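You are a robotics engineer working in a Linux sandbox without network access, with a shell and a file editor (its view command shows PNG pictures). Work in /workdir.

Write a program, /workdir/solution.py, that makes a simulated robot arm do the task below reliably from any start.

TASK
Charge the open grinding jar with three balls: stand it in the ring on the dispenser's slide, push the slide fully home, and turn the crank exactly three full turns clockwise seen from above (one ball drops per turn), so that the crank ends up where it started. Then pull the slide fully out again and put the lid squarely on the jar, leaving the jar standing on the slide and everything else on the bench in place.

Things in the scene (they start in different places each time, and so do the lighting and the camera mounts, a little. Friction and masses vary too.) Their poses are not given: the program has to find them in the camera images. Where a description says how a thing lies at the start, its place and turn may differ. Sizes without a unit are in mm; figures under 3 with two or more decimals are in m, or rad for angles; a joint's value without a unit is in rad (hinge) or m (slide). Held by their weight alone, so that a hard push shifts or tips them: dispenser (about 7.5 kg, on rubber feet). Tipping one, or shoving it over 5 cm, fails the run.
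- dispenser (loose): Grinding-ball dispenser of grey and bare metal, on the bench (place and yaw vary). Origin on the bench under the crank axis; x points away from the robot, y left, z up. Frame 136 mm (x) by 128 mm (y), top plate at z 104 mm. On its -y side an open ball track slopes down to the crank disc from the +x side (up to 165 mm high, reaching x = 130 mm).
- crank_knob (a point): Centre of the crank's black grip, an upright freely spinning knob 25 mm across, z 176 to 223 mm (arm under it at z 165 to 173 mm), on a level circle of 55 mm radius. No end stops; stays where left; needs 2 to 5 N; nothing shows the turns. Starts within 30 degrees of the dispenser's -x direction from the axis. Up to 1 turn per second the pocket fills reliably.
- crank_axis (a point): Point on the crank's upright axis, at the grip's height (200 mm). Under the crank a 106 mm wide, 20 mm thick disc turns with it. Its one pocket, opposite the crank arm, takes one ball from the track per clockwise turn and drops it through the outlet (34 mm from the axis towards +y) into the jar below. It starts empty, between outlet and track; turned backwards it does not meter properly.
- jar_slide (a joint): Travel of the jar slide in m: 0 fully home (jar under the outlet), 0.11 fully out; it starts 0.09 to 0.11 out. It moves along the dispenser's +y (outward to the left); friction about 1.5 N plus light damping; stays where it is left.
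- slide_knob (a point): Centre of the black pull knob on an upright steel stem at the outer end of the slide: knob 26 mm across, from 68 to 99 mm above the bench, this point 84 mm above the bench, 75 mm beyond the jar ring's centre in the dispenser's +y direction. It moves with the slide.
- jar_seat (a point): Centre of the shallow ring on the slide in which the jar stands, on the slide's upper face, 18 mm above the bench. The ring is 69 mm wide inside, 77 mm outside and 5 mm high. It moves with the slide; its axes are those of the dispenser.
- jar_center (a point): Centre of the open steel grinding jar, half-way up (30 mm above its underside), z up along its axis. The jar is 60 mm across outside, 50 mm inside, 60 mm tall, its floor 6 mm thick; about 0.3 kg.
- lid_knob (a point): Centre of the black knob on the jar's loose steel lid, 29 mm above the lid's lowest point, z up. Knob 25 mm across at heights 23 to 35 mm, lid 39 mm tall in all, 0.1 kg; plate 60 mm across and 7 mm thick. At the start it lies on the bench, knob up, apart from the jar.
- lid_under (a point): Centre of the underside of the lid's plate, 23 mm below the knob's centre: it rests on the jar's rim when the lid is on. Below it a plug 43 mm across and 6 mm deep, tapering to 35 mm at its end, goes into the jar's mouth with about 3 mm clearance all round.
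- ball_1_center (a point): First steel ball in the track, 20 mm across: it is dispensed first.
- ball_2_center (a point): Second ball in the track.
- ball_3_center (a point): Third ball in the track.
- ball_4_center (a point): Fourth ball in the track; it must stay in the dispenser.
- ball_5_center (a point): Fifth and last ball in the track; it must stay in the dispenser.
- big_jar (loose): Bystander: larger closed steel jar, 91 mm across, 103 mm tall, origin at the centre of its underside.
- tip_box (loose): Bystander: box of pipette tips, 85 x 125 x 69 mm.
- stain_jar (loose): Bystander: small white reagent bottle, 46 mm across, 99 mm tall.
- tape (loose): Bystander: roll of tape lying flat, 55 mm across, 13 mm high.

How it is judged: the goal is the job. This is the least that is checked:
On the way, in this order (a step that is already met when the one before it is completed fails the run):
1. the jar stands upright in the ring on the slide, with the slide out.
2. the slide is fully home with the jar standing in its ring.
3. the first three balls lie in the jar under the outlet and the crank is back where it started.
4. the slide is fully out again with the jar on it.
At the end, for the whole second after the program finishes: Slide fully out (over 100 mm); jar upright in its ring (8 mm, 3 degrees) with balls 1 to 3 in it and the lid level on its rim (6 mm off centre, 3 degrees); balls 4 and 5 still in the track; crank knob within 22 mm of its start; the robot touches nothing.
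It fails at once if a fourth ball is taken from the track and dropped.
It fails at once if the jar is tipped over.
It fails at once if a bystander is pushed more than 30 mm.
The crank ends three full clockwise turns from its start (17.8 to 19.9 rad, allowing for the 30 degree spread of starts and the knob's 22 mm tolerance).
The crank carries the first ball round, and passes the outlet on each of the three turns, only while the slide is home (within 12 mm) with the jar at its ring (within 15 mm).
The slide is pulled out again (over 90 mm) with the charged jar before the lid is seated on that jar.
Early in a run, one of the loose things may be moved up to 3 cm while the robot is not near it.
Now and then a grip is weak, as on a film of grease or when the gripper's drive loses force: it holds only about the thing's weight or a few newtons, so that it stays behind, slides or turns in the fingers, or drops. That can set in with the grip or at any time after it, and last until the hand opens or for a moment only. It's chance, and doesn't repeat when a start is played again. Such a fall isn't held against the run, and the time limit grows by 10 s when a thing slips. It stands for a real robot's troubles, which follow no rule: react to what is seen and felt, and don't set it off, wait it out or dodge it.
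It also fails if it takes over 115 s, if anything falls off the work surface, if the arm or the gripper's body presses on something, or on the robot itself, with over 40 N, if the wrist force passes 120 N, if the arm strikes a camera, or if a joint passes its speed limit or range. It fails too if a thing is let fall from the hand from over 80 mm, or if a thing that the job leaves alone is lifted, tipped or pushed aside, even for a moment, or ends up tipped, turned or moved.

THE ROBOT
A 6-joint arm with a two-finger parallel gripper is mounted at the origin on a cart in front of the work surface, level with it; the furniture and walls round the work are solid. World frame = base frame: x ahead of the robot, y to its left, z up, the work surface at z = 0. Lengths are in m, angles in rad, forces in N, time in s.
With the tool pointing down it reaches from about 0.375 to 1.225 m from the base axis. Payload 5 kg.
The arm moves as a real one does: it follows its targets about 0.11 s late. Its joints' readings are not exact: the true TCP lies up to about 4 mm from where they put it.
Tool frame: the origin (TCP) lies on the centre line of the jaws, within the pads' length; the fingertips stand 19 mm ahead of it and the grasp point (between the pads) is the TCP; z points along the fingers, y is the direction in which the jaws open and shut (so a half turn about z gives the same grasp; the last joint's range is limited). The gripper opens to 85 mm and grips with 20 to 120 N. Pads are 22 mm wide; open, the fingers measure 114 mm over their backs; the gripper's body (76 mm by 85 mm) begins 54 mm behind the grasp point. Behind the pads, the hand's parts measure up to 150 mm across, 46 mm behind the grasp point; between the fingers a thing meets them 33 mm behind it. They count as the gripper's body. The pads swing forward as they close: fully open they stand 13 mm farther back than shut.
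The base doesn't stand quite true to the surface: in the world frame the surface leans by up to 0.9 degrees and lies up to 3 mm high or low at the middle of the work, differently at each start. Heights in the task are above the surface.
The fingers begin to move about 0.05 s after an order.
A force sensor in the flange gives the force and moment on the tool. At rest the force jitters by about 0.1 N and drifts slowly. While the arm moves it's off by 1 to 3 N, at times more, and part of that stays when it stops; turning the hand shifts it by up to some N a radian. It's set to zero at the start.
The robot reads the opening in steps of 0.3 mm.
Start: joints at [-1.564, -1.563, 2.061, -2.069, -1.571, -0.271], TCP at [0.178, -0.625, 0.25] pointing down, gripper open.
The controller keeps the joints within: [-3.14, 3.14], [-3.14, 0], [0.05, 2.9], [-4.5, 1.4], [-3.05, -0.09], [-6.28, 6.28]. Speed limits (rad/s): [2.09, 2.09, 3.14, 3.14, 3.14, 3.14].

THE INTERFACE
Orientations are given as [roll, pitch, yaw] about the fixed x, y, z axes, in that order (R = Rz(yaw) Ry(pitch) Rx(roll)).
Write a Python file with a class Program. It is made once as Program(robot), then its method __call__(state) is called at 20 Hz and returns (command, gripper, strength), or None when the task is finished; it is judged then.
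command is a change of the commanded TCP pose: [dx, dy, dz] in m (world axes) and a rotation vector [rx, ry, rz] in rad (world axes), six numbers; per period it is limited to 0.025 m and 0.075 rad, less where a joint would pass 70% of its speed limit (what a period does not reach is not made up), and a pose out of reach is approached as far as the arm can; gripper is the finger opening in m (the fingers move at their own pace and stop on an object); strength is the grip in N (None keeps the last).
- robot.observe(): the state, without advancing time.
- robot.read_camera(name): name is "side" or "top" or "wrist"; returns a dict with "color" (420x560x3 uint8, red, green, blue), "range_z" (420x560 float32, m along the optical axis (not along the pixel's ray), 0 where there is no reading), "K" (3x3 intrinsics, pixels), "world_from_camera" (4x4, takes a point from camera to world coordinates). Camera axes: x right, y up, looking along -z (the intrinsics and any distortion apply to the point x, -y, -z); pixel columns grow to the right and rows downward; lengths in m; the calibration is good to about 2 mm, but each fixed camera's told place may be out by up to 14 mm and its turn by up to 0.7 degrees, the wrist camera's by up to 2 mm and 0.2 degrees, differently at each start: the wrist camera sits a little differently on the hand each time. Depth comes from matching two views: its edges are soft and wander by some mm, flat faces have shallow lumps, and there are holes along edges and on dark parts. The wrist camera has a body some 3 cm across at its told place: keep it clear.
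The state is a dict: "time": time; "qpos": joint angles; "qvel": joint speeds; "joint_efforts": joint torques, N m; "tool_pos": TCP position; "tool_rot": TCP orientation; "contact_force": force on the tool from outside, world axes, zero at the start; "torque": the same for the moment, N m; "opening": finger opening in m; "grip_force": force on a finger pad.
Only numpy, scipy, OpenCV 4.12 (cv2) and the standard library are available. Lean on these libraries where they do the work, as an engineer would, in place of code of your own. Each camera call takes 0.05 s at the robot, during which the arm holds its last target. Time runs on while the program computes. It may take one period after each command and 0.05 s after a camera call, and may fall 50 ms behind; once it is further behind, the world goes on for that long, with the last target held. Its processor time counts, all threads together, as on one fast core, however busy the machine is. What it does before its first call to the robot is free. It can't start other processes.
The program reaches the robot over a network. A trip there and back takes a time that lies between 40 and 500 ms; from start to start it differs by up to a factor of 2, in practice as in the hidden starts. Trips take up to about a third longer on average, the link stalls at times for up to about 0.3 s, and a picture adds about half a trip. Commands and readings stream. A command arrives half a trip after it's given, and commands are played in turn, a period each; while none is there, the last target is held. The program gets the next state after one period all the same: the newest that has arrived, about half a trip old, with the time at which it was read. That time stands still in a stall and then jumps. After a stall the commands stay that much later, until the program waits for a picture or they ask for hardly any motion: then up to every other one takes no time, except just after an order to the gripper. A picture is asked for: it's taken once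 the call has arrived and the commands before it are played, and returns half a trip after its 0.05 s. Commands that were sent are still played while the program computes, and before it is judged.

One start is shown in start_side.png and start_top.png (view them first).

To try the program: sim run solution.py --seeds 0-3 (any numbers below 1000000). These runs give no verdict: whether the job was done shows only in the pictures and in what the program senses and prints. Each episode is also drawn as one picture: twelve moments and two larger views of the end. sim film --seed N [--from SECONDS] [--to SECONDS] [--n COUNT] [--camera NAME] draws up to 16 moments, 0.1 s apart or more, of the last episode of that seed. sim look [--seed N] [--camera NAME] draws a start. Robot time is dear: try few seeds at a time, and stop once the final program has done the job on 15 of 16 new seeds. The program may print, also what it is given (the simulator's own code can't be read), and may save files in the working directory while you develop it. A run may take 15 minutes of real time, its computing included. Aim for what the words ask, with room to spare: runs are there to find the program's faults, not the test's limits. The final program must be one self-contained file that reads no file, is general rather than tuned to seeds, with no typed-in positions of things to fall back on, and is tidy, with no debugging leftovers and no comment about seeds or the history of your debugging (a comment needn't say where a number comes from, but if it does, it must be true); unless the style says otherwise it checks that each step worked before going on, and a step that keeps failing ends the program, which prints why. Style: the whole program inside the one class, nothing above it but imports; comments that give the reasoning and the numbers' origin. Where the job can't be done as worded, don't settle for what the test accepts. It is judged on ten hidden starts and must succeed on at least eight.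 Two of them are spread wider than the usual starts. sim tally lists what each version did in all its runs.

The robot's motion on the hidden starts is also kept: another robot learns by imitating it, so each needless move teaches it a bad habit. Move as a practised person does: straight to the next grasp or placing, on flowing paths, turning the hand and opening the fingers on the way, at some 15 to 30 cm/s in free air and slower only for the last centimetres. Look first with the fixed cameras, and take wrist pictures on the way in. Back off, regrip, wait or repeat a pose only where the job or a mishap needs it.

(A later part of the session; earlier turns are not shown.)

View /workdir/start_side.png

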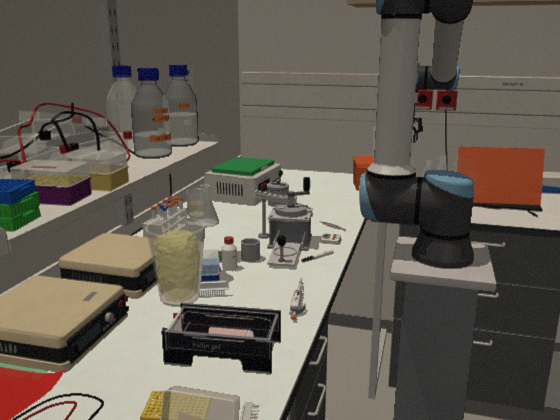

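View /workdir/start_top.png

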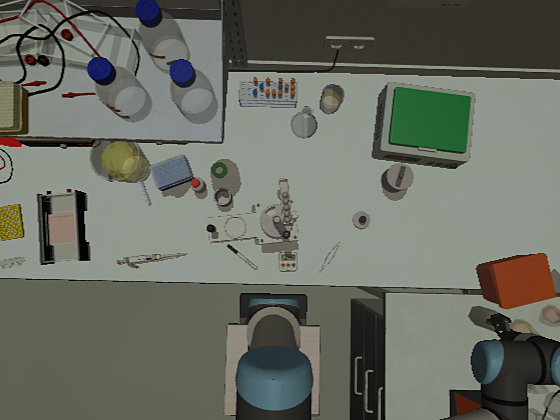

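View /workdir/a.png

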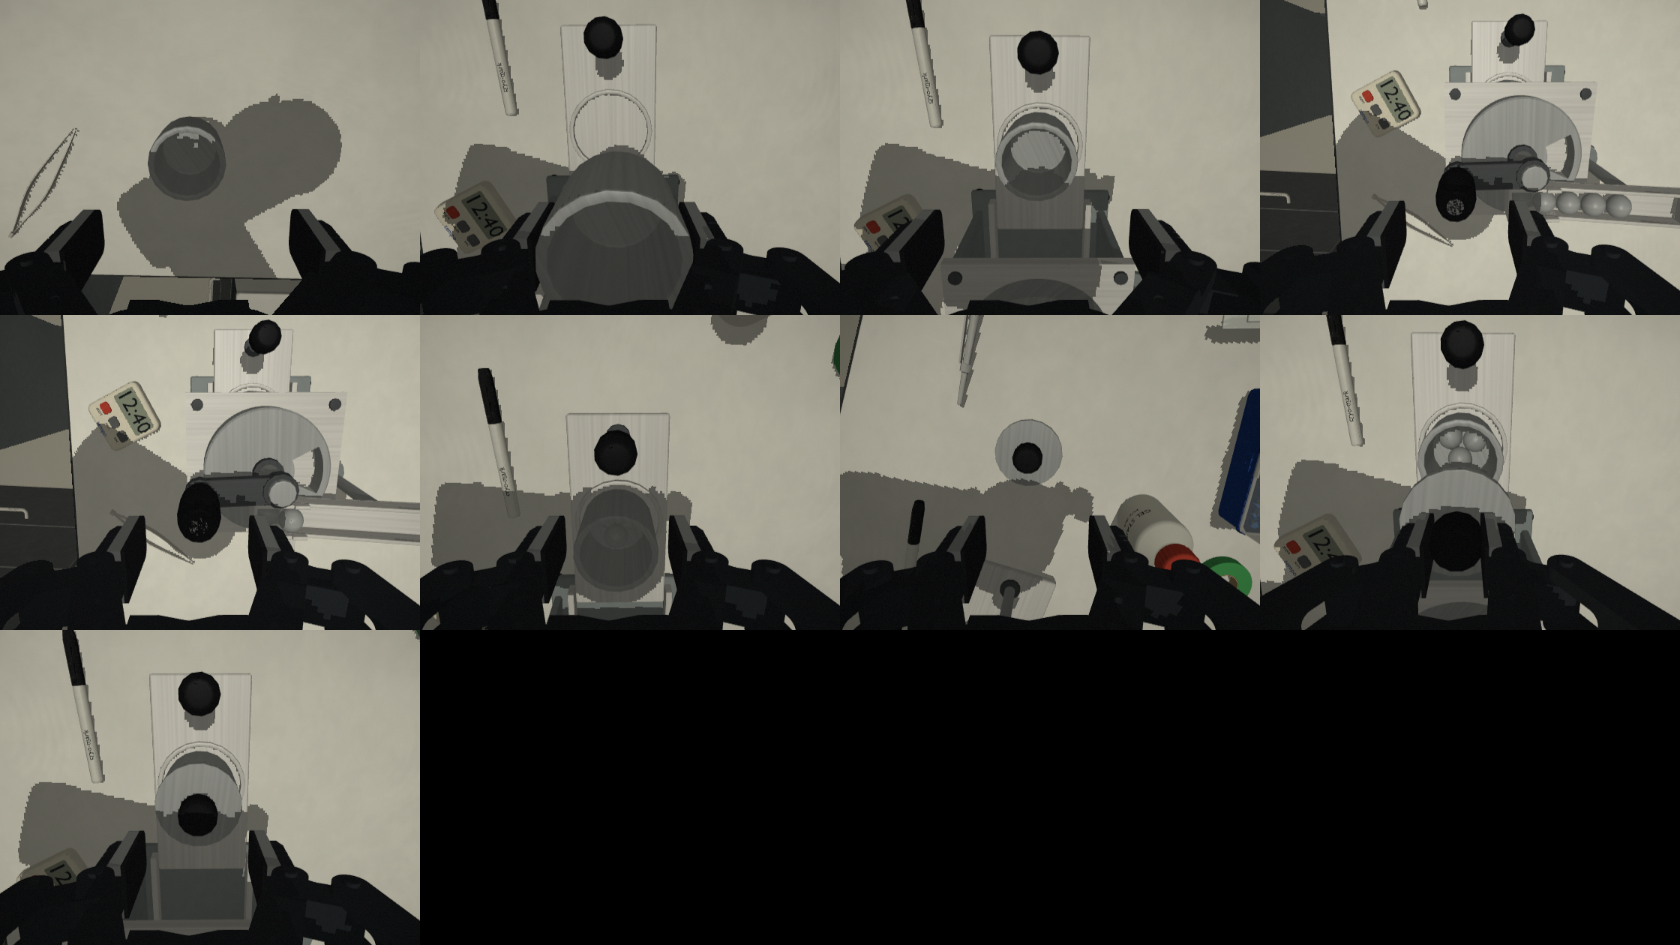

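```bash
cd /workdir; mkdir -p looks; for s in $(seq 12 51); do p=$(sim look --seed $s --camera top | awk '{print $2}'); mv $p looks/$s.png; done
python3 - <<'E'
import cv2,numpy as np
ims=[]
for s in range(12,52):
    im=cv2.resize(cv2.imread(f'looks/{s}.png')[110:300,150:450],None,fx=1.25,fy=1.25,interpolation=cv2.INTER_CUBIC);cv2.putText(im,str(s),(3,230),0,.6,(0,0,255),2);ims.append(im)
cv2.imwrite('a.png',np.vstack([np.hstack(ims[i:i+5]) for i in range(0,40,5)]))
E
```

View /workdir/a.png

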